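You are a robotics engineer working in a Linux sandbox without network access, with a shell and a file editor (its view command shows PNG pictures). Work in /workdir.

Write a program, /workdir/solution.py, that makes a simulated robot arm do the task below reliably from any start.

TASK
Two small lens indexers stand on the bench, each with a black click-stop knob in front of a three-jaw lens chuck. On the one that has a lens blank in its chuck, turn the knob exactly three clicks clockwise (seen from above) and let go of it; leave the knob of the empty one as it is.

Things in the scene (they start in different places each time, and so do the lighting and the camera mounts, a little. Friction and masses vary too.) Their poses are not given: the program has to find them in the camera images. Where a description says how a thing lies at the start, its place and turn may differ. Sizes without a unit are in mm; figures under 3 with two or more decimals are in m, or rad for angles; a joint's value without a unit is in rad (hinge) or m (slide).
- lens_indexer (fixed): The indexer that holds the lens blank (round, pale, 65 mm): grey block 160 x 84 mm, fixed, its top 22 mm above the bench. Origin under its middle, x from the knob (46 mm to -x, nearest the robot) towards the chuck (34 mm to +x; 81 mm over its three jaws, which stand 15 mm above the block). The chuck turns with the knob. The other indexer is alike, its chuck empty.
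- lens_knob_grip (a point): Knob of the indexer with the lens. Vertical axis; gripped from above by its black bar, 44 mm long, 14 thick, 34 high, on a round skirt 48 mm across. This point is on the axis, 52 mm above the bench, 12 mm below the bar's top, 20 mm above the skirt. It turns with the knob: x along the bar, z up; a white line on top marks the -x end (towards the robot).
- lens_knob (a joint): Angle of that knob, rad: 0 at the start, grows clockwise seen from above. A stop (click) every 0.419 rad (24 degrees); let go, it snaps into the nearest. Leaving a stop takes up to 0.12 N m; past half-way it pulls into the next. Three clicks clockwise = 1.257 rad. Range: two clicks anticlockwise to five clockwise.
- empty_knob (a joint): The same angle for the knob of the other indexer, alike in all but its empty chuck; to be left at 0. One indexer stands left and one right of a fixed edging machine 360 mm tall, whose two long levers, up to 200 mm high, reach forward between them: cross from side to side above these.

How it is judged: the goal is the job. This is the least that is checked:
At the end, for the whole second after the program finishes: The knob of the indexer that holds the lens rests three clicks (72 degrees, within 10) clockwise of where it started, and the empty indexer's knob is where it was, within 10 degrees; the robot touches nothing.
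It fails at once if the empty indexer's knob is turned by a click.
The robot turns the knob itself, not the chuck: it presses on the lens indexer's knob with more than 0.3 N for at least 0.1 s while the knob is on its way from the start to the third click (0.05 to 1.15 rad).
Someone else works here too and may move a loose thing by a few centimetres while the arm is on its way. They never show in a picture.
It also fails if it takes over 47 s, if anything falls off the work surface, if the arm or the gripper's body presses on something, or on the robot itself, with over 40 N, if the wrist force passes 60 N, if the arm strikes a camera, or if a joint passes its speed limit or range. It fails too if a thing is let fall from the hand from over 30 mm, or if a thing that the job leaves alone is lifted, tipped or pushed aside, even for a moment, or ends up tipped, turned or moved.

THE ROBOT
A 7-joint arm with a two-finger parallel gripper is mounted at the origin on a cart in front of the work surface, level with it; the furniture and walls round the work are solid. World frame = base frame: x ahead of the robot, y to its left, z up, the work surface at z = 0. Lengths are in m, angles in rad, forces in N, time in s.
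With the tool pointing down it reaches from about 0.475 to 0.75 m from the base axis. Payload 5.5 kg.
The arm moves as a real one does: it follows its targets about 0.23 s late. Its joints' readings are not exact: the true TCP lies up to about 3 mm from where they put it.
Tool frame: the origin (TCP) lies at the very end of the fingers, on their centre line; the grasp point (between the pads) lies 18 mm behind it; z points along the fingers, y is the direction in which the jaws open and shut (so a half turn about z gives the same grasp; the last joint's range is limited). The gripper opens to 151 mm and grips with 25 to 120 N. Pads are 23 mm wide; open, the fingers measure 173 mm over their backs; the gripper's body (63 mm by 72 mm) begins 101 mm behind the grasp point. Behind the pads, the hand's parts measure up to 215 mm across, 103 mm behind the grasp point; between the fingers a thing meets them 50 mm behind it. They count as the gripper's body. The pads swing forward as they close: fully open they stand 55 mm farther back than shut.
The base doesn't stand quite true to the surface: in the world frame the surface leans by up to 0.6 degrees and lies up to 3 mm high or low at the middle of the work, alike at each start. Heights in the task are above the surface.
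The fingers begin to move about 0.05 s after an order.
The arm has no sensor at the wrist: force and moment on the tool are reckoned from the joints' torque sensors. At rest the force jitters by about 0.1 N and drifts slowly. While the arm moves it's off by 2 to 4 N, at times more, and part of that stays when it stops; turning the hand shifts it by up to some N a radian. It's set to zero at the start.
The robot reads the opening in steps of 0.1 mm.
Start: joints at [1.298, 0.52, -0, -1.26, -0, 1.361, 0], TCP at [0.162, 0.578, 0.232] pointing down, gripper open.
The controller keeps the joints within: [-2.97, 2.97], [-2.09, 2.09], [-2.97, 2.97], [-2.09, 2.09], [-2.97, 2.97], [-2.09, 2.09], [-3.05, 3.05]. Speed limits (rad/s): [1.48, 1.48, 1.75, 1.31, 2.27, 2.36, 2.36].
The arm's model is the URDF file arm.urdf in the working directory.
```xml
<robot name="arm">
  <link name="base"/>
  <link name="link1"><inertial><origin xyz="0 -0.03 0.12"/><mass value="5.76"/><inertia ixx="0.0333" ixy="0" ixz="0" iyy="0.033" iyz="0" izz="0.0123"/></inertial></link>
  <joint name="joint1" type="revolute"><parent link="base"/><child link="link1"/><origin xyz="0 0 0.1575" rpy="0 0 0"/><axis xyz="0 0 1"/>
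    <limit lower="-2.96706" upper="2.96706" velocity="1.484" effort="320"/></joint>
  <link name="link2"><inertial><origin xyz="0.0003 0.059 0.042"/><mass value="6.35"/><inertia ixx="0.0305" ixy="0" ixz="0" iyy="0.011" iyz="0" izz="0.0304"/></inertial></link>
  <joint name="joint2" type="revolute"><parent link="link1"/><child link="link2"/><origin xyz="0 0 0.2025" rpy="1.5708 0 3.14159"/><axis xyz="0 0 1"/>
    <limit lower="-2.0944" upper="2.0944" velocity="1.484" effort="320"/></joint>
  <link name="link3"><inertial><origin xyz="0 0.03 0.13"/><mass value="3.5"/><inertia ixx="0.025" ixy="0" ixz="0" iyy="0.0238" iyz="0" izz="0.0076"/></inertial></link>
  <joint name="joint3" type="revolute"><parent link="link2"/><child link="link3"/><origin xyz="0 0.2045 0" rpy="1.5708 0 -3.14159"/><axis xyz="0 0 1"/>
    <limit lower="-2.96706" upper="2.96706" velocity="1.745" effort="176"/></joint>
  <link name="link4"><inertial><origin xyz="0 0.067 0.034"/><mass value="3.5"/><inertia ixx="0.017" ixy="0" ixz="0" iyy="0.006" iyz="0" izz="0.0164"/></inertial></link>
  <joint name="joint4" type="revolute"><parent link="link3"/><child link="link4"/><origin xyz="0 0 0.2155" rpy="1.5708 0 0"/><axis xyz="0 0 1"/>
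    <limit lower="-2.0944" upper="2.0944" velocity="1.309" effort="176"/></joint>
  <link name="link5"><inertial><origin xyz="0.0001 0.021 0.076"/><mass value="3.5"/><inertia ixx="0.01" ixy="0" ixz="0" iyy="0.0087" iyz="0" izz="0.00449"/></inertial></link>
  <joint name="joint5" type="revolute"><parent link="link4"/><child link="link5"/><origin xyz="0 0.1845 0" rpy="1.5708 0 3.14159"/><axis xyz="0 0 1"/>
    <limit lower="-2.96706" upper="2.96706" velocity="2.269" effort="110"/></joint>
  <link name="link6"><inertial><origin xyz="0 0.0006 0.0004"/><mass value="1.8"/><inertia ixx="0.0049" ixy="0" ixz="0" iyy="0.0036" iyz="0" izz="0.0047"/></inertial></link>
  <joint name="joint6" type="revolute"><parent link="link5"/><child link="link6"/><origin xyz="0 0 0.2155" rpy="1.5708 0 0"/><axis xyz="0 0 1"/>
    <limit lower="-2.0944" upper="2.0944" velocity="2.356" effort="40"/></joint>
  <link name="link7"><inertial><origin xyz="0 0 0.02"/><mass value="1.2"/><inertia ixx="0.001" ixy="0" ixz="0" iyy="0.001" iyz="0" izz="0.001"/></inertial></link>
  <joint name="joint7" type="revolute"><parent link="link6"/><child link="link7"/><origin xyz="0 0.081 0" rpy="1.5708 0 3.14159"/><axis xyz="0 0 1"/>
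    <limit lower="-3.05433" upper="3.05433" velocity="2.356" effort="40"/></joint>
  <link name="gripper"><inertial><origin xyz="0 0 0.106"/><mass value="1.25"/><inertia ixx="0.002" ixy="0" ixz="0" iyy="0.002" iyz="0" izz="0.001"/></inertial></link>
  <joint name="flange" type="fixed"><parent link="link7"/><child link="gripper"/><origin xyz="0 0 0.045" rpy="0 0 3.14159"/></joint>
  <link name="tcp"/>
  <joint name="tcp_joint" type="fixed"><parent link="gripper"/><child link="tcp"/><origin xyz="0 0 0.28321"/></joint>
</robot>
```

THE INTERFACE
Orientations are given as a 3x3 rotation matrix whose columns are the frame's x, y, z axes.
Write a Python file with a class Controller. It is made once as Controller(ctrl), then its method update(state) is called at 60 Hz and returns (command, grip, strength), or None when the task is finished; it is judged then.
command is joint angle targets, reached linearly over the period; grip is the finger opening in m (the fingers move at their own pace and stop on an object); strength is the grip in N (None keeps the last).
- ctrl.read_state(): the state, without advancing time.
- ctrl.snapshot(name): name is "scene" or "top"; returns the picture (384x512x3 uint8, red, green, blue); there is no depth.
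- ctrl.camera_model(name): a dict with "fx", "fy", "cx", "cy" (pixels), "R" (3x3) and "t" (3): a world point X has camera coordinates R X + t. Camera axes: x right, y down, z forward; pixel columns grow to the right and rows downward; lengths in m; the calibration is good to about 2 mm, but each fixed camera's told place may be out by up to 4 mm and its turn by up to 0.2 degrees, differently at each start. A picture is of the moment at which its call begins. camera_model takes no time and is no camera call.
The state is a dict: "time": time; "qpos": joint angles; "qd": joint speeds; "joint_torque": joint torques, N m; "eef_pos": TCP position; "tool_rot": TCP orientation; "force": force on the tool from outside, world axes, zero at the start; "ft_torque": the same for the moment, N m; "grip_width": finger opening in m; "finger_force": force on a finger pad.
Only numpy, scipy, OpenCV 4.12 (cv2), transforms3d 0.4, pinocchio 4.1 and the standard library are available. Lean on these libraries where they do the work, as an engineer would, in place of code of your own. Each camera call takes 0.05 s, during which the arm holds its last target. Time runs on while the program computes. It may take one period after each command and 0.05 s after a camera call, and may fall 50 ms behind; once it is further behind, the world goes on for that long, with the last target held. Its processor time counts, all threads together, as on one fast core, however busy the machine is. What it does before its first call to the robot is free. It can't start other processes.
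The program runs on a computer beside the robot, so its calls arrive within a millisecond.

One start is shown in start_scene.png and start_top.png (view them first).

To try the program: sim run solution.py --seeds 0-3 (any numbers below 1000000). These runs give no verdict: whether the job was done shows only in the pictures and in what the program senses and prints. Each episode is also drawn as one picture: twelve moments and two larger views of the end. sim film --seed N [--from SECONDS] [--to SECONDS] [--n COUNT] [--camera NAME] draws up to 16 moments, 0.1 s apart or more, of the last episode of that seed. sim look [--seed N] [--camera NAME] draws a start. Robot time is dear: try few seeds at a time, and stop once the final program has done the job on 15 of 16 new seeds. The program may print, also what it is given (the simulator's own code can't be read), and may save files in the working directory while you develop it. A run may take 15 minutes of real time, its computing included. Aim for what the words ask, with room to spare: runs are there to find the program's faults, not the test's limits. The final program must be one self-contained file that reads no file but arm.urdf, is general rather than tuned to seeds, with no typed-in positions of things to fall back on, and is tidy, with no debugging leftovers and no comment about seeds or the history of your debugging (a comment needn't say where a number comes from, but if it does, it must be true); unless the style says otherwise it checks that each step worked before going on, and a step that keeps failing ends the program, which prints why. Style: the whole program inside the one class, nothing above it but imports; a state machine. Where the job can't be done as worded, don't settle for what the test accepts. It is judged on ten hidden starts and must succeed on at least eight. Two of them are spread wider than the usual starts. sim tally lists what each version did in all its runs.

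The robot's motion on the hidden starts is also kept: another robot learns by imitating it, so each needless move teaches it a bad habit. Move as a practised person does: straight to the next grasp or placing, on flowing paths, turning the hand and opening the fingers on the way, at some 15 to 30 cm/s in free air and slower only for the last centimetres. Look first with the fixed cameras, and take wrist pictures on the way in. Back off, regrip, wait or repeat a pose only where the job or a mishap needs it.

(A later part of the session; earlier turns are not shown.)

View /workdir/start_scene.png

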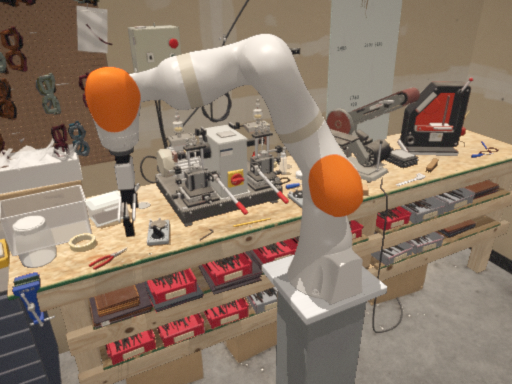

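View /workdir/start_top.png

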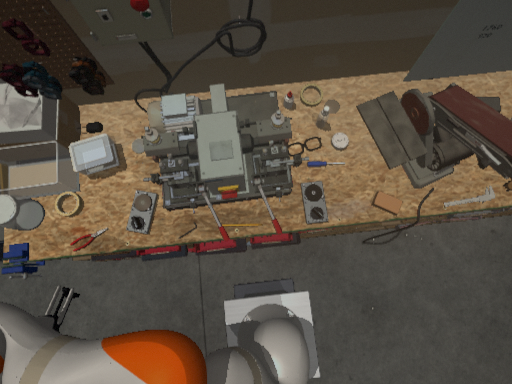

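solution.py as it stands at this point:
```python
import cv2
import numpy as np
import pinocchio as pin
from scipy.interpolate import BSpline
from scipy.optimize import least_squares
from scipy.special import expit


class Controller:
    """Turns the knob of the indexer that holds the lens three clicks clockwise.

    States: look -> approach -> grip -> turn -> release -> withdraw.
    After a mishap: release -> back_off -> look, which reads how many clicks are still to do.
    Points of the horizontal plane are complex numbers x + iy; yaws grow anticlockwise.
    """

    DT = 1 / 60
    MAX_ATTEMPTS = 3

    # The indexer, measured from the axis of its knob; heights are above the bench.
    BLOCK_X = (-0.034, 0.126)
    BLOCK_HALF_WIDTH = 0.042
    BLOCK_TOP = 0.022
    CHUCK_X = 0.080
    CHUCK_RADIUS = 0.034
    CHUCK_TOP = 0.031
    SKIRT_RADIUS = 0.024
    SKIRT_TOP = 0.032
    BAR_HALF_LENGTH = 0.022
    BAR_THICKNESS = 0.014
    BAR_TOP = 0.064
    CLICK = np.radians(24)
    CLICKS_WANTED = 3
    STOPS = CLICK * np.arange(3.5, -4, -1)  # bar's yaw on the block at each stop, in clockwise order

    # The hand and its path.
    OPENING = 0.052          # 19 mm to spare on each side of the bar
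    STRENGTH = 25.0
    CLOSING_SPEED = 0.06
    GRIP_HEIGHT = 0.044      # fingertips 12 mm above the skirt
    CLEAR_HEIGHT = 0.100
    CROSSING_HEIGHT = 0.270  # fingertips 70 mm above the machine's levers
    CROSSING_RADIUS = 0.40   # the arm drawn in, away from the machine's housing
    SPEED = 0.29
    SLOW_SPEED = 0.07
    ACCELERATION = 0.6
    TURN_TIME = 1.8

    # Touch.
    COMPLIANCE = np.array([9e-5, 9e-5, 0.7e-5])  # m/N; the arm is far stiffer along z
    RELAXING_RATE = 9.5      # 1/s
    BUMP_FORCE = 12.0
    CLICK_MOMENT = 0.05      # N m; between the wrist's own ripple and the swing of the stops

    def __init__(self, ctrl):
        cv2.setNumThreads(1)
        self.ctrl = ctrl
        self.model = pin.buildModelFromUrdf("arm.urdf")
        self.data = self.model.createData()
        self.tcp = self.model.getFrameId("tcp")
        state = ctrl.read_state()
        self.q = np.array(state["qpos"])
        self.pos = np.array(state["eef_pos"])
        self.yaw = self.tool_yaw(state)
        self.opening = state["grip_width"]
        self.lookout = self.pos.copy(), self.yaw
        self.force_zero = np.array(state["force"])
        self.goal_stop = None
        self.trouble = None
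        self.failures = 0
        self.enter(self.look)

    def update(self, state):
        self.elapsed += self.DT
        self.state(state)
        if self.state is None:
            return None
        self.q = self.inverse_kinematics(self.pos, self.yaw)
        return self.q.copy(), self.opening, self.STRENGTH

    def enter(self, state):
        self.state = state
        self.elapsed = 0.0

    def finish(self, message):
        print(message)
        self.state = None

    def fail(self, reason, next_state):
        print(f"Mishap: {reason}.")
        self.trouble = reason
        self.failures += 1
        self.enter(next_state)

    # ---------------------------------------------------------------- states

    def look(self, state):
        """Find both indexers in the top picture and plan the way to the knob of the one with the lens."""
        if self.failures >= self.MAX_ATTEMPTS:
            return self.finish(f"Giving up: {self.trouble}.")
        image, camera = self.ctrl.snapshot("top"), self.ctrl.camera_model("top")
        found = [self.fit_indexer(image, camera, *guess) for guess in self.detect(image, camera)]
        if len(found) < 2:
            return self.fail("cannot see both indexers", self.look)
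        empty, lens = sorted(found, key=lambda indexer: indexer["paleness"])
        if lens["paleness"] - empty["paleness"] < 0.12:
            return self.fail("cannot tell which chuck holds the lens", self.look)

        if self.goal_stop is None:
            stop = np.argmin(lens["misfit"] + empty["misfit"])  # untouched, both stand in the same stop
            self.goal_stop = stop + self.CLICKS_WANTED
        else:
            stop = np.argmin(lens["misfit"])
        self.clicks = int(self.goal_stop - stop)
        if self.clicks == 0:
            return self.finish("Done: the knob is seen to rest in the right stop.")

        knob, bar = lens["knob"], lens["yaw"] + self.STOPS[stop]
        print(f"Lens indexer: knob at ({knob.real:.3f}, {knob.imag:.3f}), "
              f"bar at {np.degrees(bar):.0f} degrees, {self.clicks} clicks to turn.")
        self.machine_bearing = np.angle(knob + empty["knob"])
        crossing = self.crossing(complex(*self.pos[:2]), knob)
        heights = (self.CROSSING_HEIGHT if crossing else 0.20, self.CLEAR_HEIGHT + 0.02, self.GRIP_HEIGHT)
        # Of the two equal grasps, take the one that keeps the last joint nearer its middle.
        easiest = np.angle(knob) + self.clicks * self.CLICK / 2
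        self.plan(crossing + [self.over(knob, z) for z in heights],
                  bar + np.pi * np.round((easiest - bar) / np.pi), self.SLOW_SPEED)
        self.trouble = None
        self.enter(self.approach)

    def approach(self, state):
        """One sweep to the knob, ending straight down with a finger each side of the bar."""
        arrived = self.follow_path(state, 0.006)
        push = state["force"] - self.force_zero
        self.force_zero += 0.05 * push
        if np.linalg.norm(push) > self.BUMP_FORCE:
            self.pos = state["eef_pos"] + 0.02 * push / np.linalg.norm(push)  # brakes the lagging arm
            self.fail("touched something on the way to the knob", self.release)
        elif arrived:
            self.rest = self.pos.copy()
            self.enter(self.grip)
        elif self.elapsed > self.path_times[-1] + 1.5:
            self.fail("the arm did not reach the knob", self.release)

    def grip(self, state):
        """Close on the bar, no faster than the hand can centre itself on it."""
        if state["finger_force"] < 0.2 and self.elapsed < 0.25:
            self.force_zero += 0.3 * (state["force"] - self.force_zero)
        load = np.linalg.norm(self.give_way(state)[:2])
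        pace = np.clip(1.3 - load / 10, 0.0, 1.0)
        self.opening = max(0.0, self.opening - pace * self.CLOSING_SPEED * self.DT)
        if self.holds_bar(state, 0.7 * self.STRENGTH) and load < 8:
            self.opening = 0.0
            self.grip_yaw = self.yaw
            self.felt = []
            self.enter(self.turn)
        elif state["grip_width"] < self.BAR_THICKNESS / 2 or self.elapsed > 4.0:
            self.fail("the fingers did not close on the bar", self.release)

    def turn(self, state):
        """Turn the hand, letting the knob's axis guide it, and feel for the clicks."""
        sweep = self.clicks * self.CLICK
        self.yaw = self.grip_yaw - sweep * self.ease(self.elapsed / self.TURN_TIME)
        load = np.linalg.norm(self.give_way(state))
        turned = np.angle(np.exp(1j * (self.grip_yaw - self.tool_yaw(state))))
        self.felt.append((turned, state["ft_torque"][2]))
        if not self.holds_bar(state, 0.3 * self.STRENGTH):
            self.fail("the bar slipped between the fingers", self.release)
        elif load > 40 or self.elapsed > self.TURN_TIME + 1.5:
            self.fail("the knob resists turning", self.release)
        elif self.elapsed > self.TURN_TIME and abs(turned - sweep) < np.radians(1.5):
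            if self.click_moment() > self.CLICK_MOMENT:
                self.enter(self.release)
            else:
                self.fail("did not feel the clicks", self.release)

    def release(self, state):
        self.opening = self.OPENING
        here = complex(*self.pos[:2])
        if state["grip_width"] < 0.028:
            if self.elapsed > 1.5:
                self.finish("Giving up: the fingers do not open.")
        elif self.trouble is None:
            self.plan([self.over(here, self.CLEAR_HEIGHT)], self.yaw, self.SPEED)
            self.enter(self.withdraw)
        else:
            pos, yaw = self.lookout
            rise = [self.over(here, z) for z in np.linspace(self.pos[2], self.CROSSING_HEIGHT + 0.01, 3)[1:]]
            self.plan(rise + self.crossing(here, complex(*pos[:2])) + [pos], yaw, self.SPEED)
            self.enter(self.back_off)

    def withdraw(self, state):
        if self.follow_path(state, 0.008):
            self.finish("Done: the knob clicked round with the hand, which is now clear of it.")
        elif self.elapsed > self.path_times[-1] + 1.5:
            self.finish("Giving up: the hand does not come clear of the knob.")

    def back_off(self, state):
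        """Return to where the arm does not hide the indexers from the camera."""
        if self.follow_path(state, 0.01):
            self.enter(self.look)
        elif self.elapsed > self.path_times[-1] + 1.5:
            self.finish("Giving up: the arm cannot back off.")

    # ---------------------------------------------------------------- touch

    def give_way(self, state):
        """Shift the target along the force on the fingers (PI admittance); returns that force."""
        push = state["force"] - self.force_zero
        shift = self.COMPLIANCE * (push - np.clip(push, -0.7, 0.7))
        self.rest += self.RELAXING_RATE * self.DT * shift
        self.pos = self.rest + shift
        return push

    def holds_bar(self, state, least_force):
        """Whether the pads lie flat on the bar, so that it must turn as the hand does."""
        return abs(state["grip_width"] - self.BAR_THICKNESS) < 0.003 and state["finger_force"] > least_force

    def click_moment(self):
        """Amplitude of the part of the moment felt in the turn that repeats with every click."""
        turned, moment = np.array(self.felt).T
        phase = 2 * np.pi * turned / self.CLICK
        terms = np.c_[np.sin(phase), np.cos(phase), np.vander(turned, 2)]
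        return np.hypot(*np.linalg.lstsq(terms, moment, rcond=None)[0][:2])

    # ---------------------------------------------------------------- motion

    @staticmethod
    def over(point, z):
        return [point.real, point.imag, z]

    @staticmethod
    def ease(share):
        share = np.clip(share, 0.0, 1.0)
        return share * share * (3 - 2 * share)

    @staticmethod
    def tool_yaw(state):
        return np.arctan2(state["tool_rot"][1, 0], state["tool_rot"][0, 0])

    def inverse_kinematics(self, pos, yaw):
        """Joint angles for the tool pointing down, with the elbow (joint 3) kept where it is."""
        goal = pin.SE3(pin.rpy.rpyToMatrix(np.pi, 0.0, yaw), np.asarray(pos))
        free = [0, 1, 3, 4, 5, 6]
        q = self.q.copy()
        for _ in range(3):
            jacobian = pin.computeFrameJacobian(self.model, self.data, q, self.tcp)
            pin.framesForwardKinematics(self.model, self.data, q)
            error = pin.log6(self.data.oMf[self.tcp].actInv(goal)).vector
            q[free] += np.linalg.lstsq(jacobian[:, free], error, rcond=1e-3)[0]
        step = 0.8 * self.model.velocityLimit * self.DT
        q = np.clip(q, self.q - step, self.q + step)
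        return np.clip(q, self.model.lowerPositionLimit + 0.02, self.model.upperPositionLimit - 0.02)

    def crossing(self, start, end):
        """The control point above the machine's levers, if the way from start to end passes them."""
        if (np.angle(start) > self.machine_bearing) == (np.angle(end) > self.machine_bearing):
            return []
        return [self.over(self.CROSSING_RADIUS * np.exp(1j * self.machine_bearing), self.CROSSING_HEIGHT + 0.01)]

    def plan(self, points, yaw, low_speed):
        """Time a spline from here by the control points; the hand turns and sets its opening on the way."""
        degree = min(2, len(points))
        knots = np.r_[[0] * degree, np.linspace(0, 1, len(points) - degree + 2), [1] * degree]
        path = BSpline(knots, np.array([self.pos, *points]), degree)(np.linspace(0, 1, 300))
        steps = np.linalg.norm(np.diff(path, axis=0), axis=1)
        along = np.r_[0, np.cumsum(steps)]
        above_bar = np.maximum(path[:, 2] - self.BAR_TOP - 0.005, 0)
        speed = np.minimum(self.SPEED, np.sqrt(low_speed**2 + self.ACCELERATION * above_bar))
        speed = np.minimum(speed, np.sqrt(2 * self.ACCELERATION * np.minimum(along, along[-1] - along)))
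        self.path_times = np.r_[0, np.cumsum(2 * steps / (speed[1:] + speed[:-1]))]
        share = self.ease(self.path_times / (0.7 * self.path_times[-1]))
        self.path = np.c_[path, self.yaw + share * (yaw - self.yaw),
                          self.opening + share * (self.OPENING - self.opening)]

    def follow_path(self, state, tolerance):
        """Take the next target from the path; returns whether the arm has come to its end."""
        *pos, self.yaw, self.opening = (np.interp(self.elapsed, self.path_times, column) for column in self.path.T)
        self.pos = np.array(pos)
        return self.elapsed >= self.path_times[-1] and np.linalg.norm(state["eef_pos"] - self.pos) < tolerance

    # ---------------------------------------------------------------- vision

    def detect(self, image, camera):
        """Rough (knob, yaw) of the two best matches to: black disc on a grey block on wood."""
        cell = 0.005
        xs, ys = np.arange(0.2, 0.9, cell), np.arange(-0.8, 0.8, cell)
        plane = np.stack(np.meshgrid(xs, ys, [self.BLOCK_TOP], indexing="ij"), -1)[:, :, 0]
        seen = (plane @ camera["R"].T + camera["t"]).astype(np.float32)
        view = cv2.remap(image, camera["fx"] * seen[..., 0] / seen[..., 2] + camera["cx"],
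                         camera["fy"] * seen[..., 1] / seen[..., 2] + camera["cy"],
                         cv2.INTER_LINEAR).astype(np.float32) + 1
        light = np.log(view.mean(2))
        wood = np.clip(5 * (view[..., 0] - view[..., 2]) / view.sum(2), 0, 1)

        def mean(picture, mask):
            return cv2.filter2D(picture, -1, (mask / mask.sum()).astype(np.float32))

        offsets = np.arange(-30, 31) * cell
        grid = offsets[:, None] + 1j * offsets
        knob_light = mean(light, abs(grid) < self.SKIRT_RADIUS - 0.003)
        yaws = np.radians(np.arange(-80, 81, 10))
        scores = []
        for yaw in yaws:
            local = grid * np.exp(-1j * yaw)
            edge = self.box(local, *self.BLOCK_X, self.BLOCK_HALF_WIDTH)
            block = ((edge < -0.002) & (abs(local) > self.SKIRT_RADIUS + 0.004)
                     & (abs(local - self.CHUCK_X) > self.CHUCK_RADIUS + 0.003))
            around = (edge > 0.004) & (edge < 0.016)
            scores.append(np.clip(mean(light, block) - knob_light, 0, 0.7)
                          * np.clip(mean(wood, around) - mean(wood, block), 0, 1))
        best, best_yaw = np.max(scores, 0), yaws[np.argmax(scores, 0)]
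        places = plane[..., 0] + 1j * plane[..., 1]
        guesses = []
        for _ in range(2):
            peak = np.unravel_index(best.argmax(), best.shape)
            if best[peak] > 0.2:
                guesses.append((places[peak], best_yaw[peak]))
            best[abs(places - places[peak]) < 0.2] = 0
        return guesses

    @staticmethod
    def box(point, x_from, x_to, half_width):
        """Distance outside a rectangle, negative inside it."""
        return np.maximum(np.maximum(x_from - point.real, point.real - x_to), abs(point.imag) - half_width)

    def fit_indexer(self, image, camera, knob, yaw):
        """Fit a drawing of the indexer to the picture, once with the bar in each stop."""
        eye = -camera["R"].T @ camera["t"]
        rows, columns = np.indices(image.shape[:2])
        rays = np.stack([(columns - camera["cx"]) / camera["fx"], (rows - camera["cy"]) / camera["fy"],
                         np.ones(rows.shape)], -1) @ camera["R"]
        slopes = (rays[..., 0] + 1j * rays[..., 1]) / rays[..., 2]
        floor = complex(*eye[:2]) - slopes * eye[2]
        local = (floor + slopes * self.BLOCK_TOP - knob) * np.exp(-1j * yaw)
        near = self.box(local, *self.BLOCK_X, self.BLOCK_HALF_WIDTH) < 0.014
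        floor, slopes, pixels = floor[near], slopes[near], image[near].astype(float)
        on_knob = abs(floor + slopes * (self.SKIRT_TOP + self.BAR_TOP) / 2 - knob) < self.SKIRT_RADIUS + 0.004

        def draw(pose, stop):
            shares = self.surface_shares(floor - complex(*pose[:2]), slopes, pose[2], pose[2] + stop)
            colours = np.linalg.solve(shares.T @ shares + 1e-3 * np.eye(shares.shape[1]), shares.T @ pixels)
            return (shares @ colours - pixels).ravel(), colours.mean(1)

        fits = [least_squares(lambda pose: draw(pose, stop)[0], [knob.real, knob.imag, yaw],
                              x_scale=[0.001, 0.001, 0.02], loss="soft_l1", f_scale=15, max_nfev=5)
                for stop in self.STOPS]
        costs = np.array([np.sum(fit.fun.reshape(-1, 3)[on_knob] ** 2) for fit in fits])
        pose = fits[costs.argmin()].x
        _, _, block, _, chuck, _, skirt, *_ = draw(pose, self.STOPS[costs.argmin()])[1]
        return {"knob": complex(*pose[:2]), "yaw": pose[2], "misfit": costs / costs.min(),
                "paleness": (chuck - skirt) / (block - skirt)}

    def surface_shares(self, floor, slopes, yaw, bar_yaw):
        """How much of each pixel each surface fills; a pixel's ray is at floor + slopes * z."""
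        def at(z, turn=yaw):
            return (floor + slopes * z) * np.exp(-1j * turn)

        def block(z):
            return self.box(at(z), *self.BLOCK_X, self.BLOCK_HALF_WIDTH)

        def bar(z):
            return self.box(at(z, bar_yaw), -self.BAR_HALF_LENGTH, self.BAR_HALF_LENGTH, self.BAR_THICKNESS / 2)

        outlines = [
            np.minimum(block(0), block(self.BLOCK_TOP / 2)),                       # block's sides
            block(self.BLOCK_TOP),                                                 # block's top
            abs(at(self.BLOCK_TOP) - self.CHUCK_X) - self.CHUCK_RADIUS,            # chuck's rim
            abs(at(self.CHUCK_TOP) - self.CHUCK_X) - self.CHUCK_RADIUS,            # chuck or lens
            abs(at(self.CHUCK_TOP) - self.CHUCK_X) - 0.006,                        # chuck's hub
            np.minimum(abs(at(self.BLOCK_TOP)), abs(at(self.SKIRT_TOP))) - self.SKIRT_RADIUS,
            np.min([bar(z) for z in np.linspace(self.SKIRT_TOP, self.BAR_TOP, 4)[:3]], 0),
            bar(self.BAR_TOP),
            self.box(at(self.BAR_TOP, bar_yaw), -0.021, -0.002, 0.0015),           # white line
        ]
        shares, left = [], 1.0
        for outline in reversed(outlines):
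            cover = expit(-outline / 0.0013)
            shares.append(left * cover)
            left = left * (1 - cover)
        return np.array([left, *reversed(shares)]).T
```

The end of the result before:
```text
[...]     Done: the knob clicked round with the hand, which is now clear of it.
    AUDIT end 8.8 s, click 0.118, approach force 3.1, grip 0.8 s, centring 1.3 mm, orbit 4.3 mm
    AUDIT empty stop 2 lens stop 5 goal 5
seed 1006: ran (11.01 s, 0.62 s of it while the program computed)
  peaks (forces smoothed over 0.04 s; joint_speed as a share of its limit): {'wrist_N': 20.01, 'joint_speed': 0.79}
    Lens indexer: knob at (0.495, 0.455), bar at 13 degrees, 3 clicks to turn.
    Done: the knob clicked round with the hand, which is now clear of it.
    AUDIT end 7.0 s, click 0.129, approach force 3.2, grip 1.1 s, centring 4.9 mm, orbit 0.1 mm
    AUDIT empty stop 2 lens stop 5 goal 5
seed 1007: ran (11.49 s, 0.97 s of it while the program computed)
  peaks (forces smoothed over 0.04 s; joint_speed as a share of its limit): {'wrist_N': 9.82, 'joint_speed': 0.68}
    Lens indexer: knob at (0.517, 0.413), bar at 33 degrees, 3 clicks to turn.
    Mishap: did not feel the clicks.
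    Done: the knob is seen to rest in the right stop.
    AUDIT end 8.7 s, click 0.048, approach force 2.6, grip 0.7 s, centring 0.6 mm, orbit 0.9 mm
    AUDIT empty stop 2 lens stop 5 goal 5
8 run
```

```bash
cd /workdir; python - <<'E'
s=open('solution.py').read()
a=s.index('    def click_moment');b=s.index('    # ---------------------------------------------------------------- motion')
s=s[:a]+s[b:]
def rep(a,b):
    global s
    assert a in s,a
    s=s.replace(a,b)
rep('''            if self.click_moment() > self.CLICK_MOMENT:
                self.enter(self.release)
            else:
                self.fail("did not feel the clicks", self.release)
''','''            self.enter(self.release)
''')
rep('''        self.felt.append((turned, state["ft_torque"][2]))\n''','')
rep('''            self.felt = []\n''','')
rep("    CLICK_MOMENT = 0.05      # N m; between the wrist's own ripple and the swing of the stops\n","")
rep("Turn the hand, letting the knob's axis guide it, and feel for the clicks.","Turn the hand, letting the knob's axis guide it; the bar must stay flat between the pads.")
rep("Done: the knob clicked round with the hand, which is now clear of it.","Done: the knob turned all the way with the hand, which is now clear of it.")
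rep('''    def release(self, state):
''','''    def release(self, state):
        """Open the fingers; then lift clear, or back off after a mishap."""
''')
open('solution.py','w').write(s)
E
sed -i "s/click %.3f, //; s/s.click_moment(),//" audit.txt; rm audit/*; cat solution.py audit.txt > audit.py; sim run audit.py --seeds 2000-2007 | grep -v -e drawn -e printed
```

```bash
cd /workdir; cat solution.py
```

```text
seed 2000: ran (10.55 s, 0.63 s of it while the program computed)
  peaks (forces smoothed over 0.04 s; joint_speed as a share of its limit): {'wrist_N': 17.16, 'joint_speed': 0.69}
    Lens indexer: knob at (0.439, 0.423), bar at 47 degrees, 3 clicks to turn.
    Done: the knob turned all the way with the hand, which is now clear of it.
    AUDIT end 6.6 s, approach force 3.1, grip 0.9 s, centring 2.0 mm, orbit 6.3 mm
    AUDIT empty stop 2 lens stop 5 goal 5
seed 2001: ran (10.74 s, 0.64 s of it while the program computed)
  peaks (forces smoothed over 0.04 s; joint_speed as a share of its limit): {'wrist_N': 13.63, 'joint_speed': 0.46}
    Lens indexer: knob at (0.484, 0.475), bar at 76 degrees, 3 clicks to turn.
    Done: the knob turned all the way with the hand, which is now clear of it.
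    AUDIT end 6.8 s, approach force 3.9, grip 0.9 s, centring 2.6 mm, orbit 8.8 mm
    AUDIT empty stop 2 lens stop 5 goal 5
seed 2002: ran (11.27 s, 0.64 s of it while the program computed)
  peaks (forces smoothed over 0.04 s; joint_speed as a share of its limit): {'wrist_N': 17.1, 'joint_speed': 0.65}
    Lens indexer: knob at (0.512, 0.457), bar at 41 degrees, 3 clicks to turn.
    Done: the knob turned all the way with the hand, which is now clear of it.
    AUDIT end 7.2 s, approach force 2.6, grip 1.2 s, centring 6.1 mm, orbit 6.3 mm
    AUDIT empty stop 2 lens stop 5 goal 5
seed 2003: ran (11.45 s, 0.65 s of it while the program computed)
  peaks (forces smoothed over 0.04 s; joint_speed as a share of its limit): {'wrist_N': 14.82, 'joint_speed': 0.51}
    Lens indexer: knob at (0.552, 0.392), bar at 54 degrees, 3 clicks to turn.
    Done: the knob turned all the way with the hand, which is now clear of it.
    AUDIT end 7.2 s, approach force 2.6, grip 1.0 s, centring 3.6 mm, orbit 0.3 mm
    AUDIT empty stop 2 lens stop 5 goal 5
seed 2004: ran (10.95 s, 0.65 s of it while the program computed)
  peaks (forces smoothed over 0.04 s; joint_speed as a share of its limit): {'wrist_N': 14.85, 'joint_speed': 0.54}
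    Lens indexer: knob at (0.495, 0.426), bar at 60 degrees, 3 clicks to turn.
    Done: the knob turned all the way with the hand, which is now clear of it.
    AUDIT end 6.9 s, approach force 3.5, grip 0.9 s, centring 2.6 mm, orbit 5.5 mm
    AUDIT empty stop 2 lens stop 5 goal 5
seed 2005: ran (14.78 s, 0.68 s of it while the program computed)
  peaks (forces smoothed over 0.04 s; joint_speed as a share of its limit): {'wrist_N': 8.59, 'joint_speed': 0.51}
    Lens indexer: knob at (0.454, -0.285), bar at 44 degrees, 3 clicks to turn.
    Done: the knob turned all the way with the hand, which is now clear of it.
    AUDIT end 8.8 s, approach force 2.6, grip 0.7 s, centring 0.7 mm, orbit 4.8 mm
    AUDIT empty stop 2 lens stop 5 goal 5
seed 2006: ran (15.53 s, 0.65 s of it while the program computed)
  peaks (forces smoothed over 0.04 s; joint_speed as a share of its limit): {'wrist_N': 19.78, 'joint_speed': 0.52}
    Lens indexer: knob at (0.533, -0.361), bar at 39 degrees, 3 clicks to turn.
    Done: the knob turned all the way with the hand, which is now clear of it.
    AUDIT end 9.2 s, approach force 3.4, grip 0.9 s, centring 1.8 mm, orbit 7.4 mm
    AUDIT empty stop 2 lens stop 5 goal 5
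seed 2007: ran (10.61 s, 0.66 s of it while the program computed)
  peaks (forces smoothed over 0.04 s; joint_speed as a share of its limit): {'wrist_N': 18.06, 'joint_speed': 0.73}
    Lens indexer: knob at (0.430, 0.424), bar at 42 degrees, 3 clicks to turn.
    Done: the knob turned all the way with the hand, which is now clear of it.
    AUDIT end 6.7 s, approach force 3.6, grip 1.0 s, centring 3.4 mm, orbit 3.8 mm
    AUDIT empty stop 2 lens stop 5 goal 5
8 run
```

```text
import cv2
import numpy as np
import pinocchio as pin
from scipy.interpolate import BSpline
from scipy.optimize import least_squares
from scipy.special import expit


class Controller:
    """Turns the knob of the indexer that holds the lens three clicks clockwise.

    States: look -> approach -> grip -> turn -> release -> withdraw.
    After a mishap: release -> back_off -> look, which reads how many clicks are still to do.
    Points of the horizontal plane are complex numbers x + iy; yaws grow anticlockwise.
    """

    DT = 1 / 60
    MAX_ATTEMPTS = 3

    # The indexer, measured from the axis of its knob; heights are above the bench.
    BLOCK_X = (-0.034, 0.126)
    BLOCK_HALF_WIDTH = 0.042
    BLOCK_TOP = 0.022
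    CHUCK_X = 0.080
    CHUCK_RADIUS = 0.034
    CHUCK_TOP = 0.031
    SKIRT_RADIUS = 0.024
    SKIRT_TOP = 0.032
    BAR_HALF_LENGTH = 0.022
    BAR_THICKNESS = 0.014
    BAR_TOP = 0.064
    CLICK = np.radians(24)
    CLICKS_WANTED = 3
    STOPS = CLICK * np.arange(3.5, -4, -1)  # bar's yaw on the block at each stop, in clockwise order

    # The hand and its path.
    OPENING = 0.052          # 19 mm to spare on each side of the bar
    STRENGTH = 25.0
    CLOSING_SPEED = 0.06
    GRIP_HEIGHT = 0.044      # fingertips 12 mm above the skirt
    CLEAR_HEIGHT = 0.100
    CROSSING_HEIGHT = 0.270  # fingertips 70 mm above the machine's levers
    CROSSING_RADIUS = 0.40   # the arm drawn in, away from the machine's housing
    SPEED = 0.29
    SLOW_SPEED = 0.07
    ACCELERATION = 0.6
    TURN_TIME = 1.8

    # Touch.
    COMPLIANCE = np.array([9e-5, 9e-5, 0.7e-5])  # m/N; the arm is far stiffer along z
    RELAXING_RATE = 9.5      # 1/s
    BUMP_FORCE = 12.0

    def __init__(self, ctrl):
        cv2.setNumThreads(1)
        self.ctrl = ctrl
        self.model = pin.buildModelFromUrdf("arm.urdf")
        self.data = self.model.createData()
        self.tcp = self.model.getFrameId("tcp")
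        state = ctrl.read_state()
        self.q = np.array(state["qpos"])
        self.pos = np.array(state["eef_pos"])
        self.yaw = self.tool_yaw(state)
        self.opening = state["grip_width"]
        self.lookout = self.pos.copy(), self.yaw
        self.force_zero = np.array(state["force"])
        self.goal_stop = None
        self.trouble = None
        self.failures = 0
        self.enter(self.look)

    def update(self, state):
        self.elapsed += self.DT
        self.state(state)
        if self.state is None:
            return None
        self.q = self.inverse_kinematics(self.pos, self.yaw)
        return self.q.copy(), self.opening, self.STRENGTH

    def enter(self, state):
        self.state = state
        self.elapsed = 0.0

    def finish(self, message):
        print(message)
        self.state = None

    def fail(self, reason, next_state):
        print(f"Mishap: {reason}.")
        self.trouble = reason
        self.failures += 1
        self.enter(next_state)

    # ---------------------------------------------------------------- states

    def look(self, state):
        """Find both indexers in the top picture and plan the way to the knob of the one with the lens."""
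        if self.failures >= self.MAX_ATTEMPTS:
            return self.finish(f"Giving up: {self.trouble}.")
        image, camera = self.ctrl.snapshot("top"), self.ctrl.camera_model("top")
        found = [self.fit_indexer(image, camera, *guess) for guess in self.detect(image, camera)]
        if len(found) < 2:
            return self.fail("cannot see both indexers", self.look)
        empty, lens = sorted(found, key=lambda indexer: indexer["paleness"])
        if lens["paleness"] - empty["paleness"] < 0.12:
            return self.fail("cannot tell which chuck holds the lens", self.look)

        if self.goal_stop is None:
            stop = np.argmin(lens["misfit"] + empty["misfit"])  # untouched, both stand in the same stop
            self.goal_stop = stop + self.CLICKS_WANTED
        else:
            stop = np.argmin(lens["misfit"])
        self.clicks = int(self.goal_stop - stop)
        if self.clicks == 0:
            return self.finish("Done: the knob is seen to rest in the right stop.")

        knob, bar = lens["knob"], lens["yaw"] + self.STOPS[stop]
        print(f"Lens indexer: knob at ({knob.real:.3f}, {knob.imag:.3f}), "
              f"bar at {np.degrees(bar):.0f} degrees, {self.clicks} clicks to turn.")
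        self.machine_bearing = np.angle(knob + empty["knob"])
        crossing = self.crossing(complex(*self.pos[:2]), knob)
        heights = (self.CROSSING_HEIGHT if crossing else 0.20, self.CLEAR_HEIGHT + 0.02, self.GRIP_HEIGHT)
        # Of the two equal grasps, take the one that keeps the last joint nearer its middle.
        easiest = np.angle(knob) + self.clicks * self.CLICK / 2
        self.plan(crossing + [self.over(knob, z) for z in heights],
                  bar + np.pi * np.round((easiest - bar) / np.pi), self.SLOW_SPEED)
        self.trouble = None
        self.enter(self.approach)

    def approach(self, state):
        """One sweep to the knob, ending straight down with a finger each side of the bar."""
        arrived = self.follow_path(state, 0.006)
        push = state["force"] - self.force_zero
        self.force_zero += 0.05 * push
        if np.linalg.norm(push) > self.BUMP_FORCE:
            self.pos = state["eef_pos"] + 0.02 * push / np.linalg.norm(push)  # brakes the lagging arm
            self.fail("touched something on the way to the knob", self.release)
        elif arrived:
            self.rest = self.pos.copy()
            self.enter(self.grip)
        elif self.elapsed > self.path_times[-1] + 1.5:
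            self.fail("the arm did not reach the knob", self.release)

    def grip(self, state):
        """Close on the bar, no faster than the hand can centre itself on it."""
        if state["finger_force"] < 0.2 and self.elapsed < 0.25:
            self.force_zero += 0.3 * (state["force"] - self.force_zero)
        load = np.linalg.norm(self.give_way(state)[:2])
        pace = np.clip(1.3 - load / 10, 0.0, 1.0)
        self.opening = max(0.0, self.opening - pace * self.CLOSING_SPEED * self.DT)
        if self.holds_bar(state, 0.7 * self.STRENGTH) and load < 8:
            self.opening = 0.0
            self.grip_yaw = self.yaw
            self.enter(self.turn)
        elif state["grip_width"] < self.BAR_THICKNESS / 2 or self.elapsed > 4.0:
            self.fail("the fingers did not close on the bar", self.release)

    def turn(self, state):
        """Turn the hand, letting the knob's axis guide it; the bar must stay flat between the pads."""
        sweep = self.clicks * self.CLICK
        self.yaw = self.grip_yaw - sweep * self.ease(self.elapsed / self.TURN_TIME)
        load = np.linalg.norm(self.give_way(state))
        turned = np.angle(np.exp(1j * (self.grip_yaw - self.tool_yaw(state))))
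        if not self.holds_bar(state, 0.3 * self.STRENGTH):
            self.fail("the bar slipped between the fingers", self.release)
        elif load > 40 or self.elapsed > self.TURN_TIME + 1.5:
            self.fail("the knob resists turning", self.release)
        elif self.elapsed > self.TURN_TIME and abs(turned - sweep) < np.radians(1.5):
            self.enter(self.release)

    def release(self, state):
        """Open the fingers; then lift clear, or back off after a mishap."""
        self.opening = self.OPENING
        here = complex(*self.pos[:2])
        if state["grip_width"] < 0.028:
            if self.elapsed > 1.5:
                self.finish("Giving up: the fingers do not open.")
        elif self.trouble is None:
            self.plan([self.over(here, self.CLEAR_HEIGHT)], self.yaw, self.SPEED)
            self.enter(self.withdraw)
        else:
            pos, yaw = self.lookout
            rise = [self.over(here, z) for z in np.linspace(self.pos[2], self.CROSSING_HEIGHT + 0.01, 3)[1:]]
            self.plan(rise + self.crossing(here, complex(*pos[:2])) + [pos], yaw, self.SPEED)
            self.enter(self.back_off)

    def withdraw(self, state):
        if self.follow_path(state, 0.008):
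            self.finish("Done: the knob turned all the way with the hand, which is now clear of it.")
        elif self.elapsed > self.path_times[-1] + 1.5:
            self.finish("Giving up: the hand does not come clear of the knob.")

    def back_off(self, state):
        """Return to where the arm does not hide the indexers from the camera."""
        if self.follow_path(state, 0.01):
            self.enter(self.look)
        elif self.elapsed > self.path_times[-1] + 1.5:
            self.finish("Giving up: the arm cannot back off.")

    # ---------------------------------------------------------------- touch

    def give_way(self, state):
        """Shift the target along the force on the fingers (PI admittance); returns that force."""
        push = state["force"] - self.force_zero
        shift = self.COMPLIANCE * (push - np.clip(push, -0.7, 0.7))
        self.rest += self.RELAXING_RATE * self.DT * shift
        self.pos = self.rest + shift
        return push

    def holds_bar(self, state, least_force):
        """Whether the pads lie flat on the bar, so that it must turn as the hand does."""
        return abs(state["grip_width"] - self.BAR_THICKNESS) < 0.003 and state["finger_force"] > least_force

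    # ---------------------------------------------------------------- motion

    @staticmethod
    def over(point, z):
        return [point.real, point.imag, z]

    @staticmethod
    def ease(share):
        share = np.clip(share, 0.0, 1.0)
        return share * share * (3 - 2 * share)

    @staticmethod
    def tool_yaw(state):
        return np.arctan2(state["tool_rot"][1, 0], state["tool_rot"][0, 0])

    def inverse_kinematics(self, pos, yaw):
        """Joint angles for the tool pointing down, with the elbow (joint 3) kept where it is."""
        goal = pin.SE3(pin.rpy.rpyToMatrix(np.pi, 0.0, yaw), np.asarray(pos))
        free = [0, 1, 3, 4, 5, 6]
        q = self.q.copy()
        for _ in range(3):
            jacobian = pin.computeFrameJacobian(self.model, self.data, q, self.tcp)
            pin.framesForwardKinematics(self.model, self.data, q)
            error = pin.log6(self.data.oMf[self.tcp].actInv(goal)).vector
            q[free] += np.linalg.lstsq(jacobian[:, free], error, rcond=1e-3)[0]
        step = 0.8 * self.model.velocityLimit * self.DT
        q = np.clip(q, self.q - step, self.q + step)
        return np.clip(q, self.model.lowerPositionLimit + 0.02, self.model.upperPositionLimit - 0.02)

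    def crossing(self, start, end):
        """The control point above the machine's levers, if the way from start to end passes them."""
        if (np.angle(start) > self.machine_bearing) == (np.angle(end) > self.machine_bearing):
            return []
        return [self.over(self.CROSSING_RADIUS * np.exp(1j * self.machine_bearing), self.CROSSING_HEIGHT + 0.01)]

    def plan(self, points, yaw, low_speed):
        """Time a spline from here by the control points; the hand turns and sets its opening on the way."""
        degree = min(2, len(points))
        knots = np.r_[[0] * degree, np.linspace(0, 1, len(points) - degree + 2), [1] * degree]
        path = BSpline(knots, np.array([self.pos, *points]), degree)(np.linspace(0, 1, 300))
        steps = np.linalg.norm(np.diff(path, axis=0), axis=1)
        along = np.r_[0, np.cumsum(steps)]
        above_bar = np.maximum(path[:, 2] - self.BAR_TOP - 0.005, 0)
        speed = np.minimum(self.SPEED, np.sqrt(low_speed**2 + self.ACCELERATION * above_bar))
        speed = np.minimum(speed, np.sqrt(2 * self.ACCELERATION * np.minimum(along, along[-1] - along)))
        self.path_times = np.r_[0, np.cumsum(2 * steps / (speed[1:] + speed[:-1]))]
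        share = self.ease(self.path_times / (0.7 * self.path_times[-1]))
        self.path = np.c_[path, self.yaw + share * (yaw - self.yaw),
                          self.opening + share * (self.OPENING - self.opening)]

    def follow_path(self, state, tolerance):
        """Take the next target from the path; returns whether the arm has come to its end."""
        *pos, self.yaw, self.opening = (np.interp(self.elapsed, self.path_times, column) for column in self.path.T)
        self.pos = np.array(pos)
        return self.elapsed >= self.path_times[-1] and np.linalg.norm(state["eef_pos"] - self.pos) < tolerance

    # ---------------------------------------------------------------- vision

    def detect(self, image, camera):
        """Rough (knob, yaw) of the two best matches to: black disc on a grey block on wood."""
        cell = 0.005
        xs, ys = np.arange(0.2, 0.9, cell), np.arange(-0.8, 0.8, cell)
        plane = np.stack(np.meshgrid(xs, ys, [self.BLOCK_TOP], indexing="ij"), -1)[:, :, 0]
        seen = (plane @ camera["R"].T + camera["t"]).astype(np.float32)
        view = cv2.remap(image, camera["fx"] * seen[..., 0] / seen[..., 2] + camera["cx"],
                         camera["fy"] * seen[..., 1] / seen[..., 2] + camera["cy"],
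                         cv2.INTER_LINEAR).astype(np.float32) + 1
        light = np.log(view.mean(2))
        wood = np.clip(5 * (view[..., 0] - view[..., 2]) / view.sum(2), 0, 1)

        def mean(picture, mask):
            return cv2.filter2D(picture, -1, (mask / mask.sum()).astype(np.float32))

        offsets = np.arange(-30, 31) * cell
        grid = offsets[:, None] + 1j * offsets
        knob_light = mean(light, abs(grid) < self.SKIRT_RADIUS - 0.003)
        yaws = np.radians(np.arange(-80, 81, 10))
        scores = []
        for yaw in yaws:
            local = grid * np.exp(-1j * yaw)
            edge = self.box(local, *self.BLOCK_X, self.BLOCK_HALF_WIDTH)
            block = ((edge < -0.002) & (abs(local) > self.SKIRT_RADIUS + 0.004)
                     & (abs(local - self.CHUCK_X) > self.CHUCK_RADIUS + 0.003))
            around = (edge > 0.004) & (edge < 0.016)
            scores.append(np.clip(mean(light, block) - knob_light, 0, 0.7)
                          * np.clip(mean(wood, around) - mean(wood, block), 0, 1))
        best, best_yaw = np.max(scores, 0), yaws[np.argmax(scores, 0)]
        places = plane[..., 0] + 1j * plane[..., 1]
        guesses = []
        for _ in range(2):
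            peak = np.unravel_index(best.argmax(), best.shape)
            if best[peak] > 0.2:
                guesses.append((places[peak], best_yaw[peak]))
            best[abs(places - places[peak]) < 0.2] = 0
        return guesses

    @staticmethod
    def box(point, x_from, x_to, half_width):
        """Distance outside a rectangle, negative inside it."""
        return np.maximum(np.maximum(x_from - point.real, point.real - x_to), abs(point.imag) - half_width)

    def fit_indexer(self, image, camera, knob, yaw):
        """Fit a drawing of the indexer to the picture, once with the bar in each stop."""
        eye = -camera["R"].T @ camera["t"]
        rows, columns = np.indices(image.shape[:2])
        rays = np.stack([(columns - camera["cx"]) / camera["fx"], (rows - camera["cy"]) / camera["fy"],
                         np.ones(rows.shape)], -1) @ camera["R"]
        slopes = (rays[..., 0] + 1j * rays[..., 1]) / rays[..., 2]
        floor = complex(*eye[:2]) - slopes * eye[2]
        local = (floor + slopes * self.BLOCK_TOP - knob) * np.exp(-1j * yaw)
        near = self.box(local, *self.BLOCK_X, self.BLOCK_HALF_WIDTH) < 0.014
        floor, slopes, pixels = floor[near], slopes[near], image[near].astype(float)
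        on_knob = abs(floor + slopes * (self.SKIRT_TOP + self.BAR_TOP) / 2 - knob) < self.SKIRT_RADIUS + 0.004

        def draw(pose, stop):
            shares = self.surface_shares(floor - complex(*pose[:2]), slopes, pose[2], pose[2] + stop)
            colours = np.linalg.solve(shares.T @ shares + 1e-3 * np.eye(shares.shape[1]), shares.T @ pixels)
            return (shares @ colours - pixels).ravel(), colours.mean(1)

        fits = [least_squares(lambda pose: draw(pose, stop)[0], [knob.real, knob.imag, yaw],
                              x_scale=[0.001, 0.001, 0.02], loss="soft_l1", f_scale=15, max_nfev=5)
                for stop in self.STOPS]
        costs = np.array([np.sum(fit.fun.reshape(-1, 3)[on_knob] ** 2) for fit in fits])
        pose = fits[costs.argmin()].x
        _, _, block, _, chuck, _, skirt, *_ = draw(pose, self.STOPS[costs.argmin()])[1]
        return {"knob": complex(*pose[:2]), "yaw": pose[2], "misfit": costs / costs.min(),
                "paleness": (chuck - skirt) / (block - skirt)}

    def surface_shares(self, floor, slopes, yaw, bar_yaw):
        """How much of each pixel each surface fills; a pixel's ray is at floor + slopes * z."""
        def at(z, turn=yaw):
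            return (floor + slopes * z) * np.exp(-1j * turn)

        def block(z):
            return self.box(at(z), *self.BLOCK_X, self.BLOCK_HALF_WIDTH)

        def bar(z):
            return self.box(at(z, bar_yaw), -self.BAR_HALF_LENGTH, self.BAR_HALF_LENGTH, self.BAR_THICKNESS / 2)

        outlines = [
            np.minimum(block(0), block(self.BLOCK_TOP / 2)),                       # block's sides
            block(self.BLOCK_TOP),                                                 # block's top
            abs(at(self.BLOCK_TOP) - self.CHUCK_X) - self.CHUCK_RADIUS,            # chuck's rim
            abs(at(self.CHUCK_TOP) - self.CHUCK_X) - self.CHUCK_RADIUS,            # chuck or lens
            abs(at(self.CHUCK_TOP) - self.CHUCK_X) - 0.006,                        # chuck's hub
            np.minimum(abs(at(self.BLOCK_TOP)), abs(at(self.SKIRT_TOP))) - self.SKIRT_RADIUS,
            np.min([bar(z) for z in np.linspace(self.SKIRT_TOP, self.BAR_TOP, 4)[:3]], 0),
            bar(self.BAR_TOP),
            self.box(at(self.BAR_TOP, bar_yaw), -0.021, -0.002, 0.0015),           # white line
        ]
        shares, left = [], 1.0
        for outline in reversed(outlines):
            cover = expit(-outline / 0.0013)
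            shares.append(left * cover)
            left = left * (1 - cover)
        return np.array([left, *reversed(shares)]).T
```

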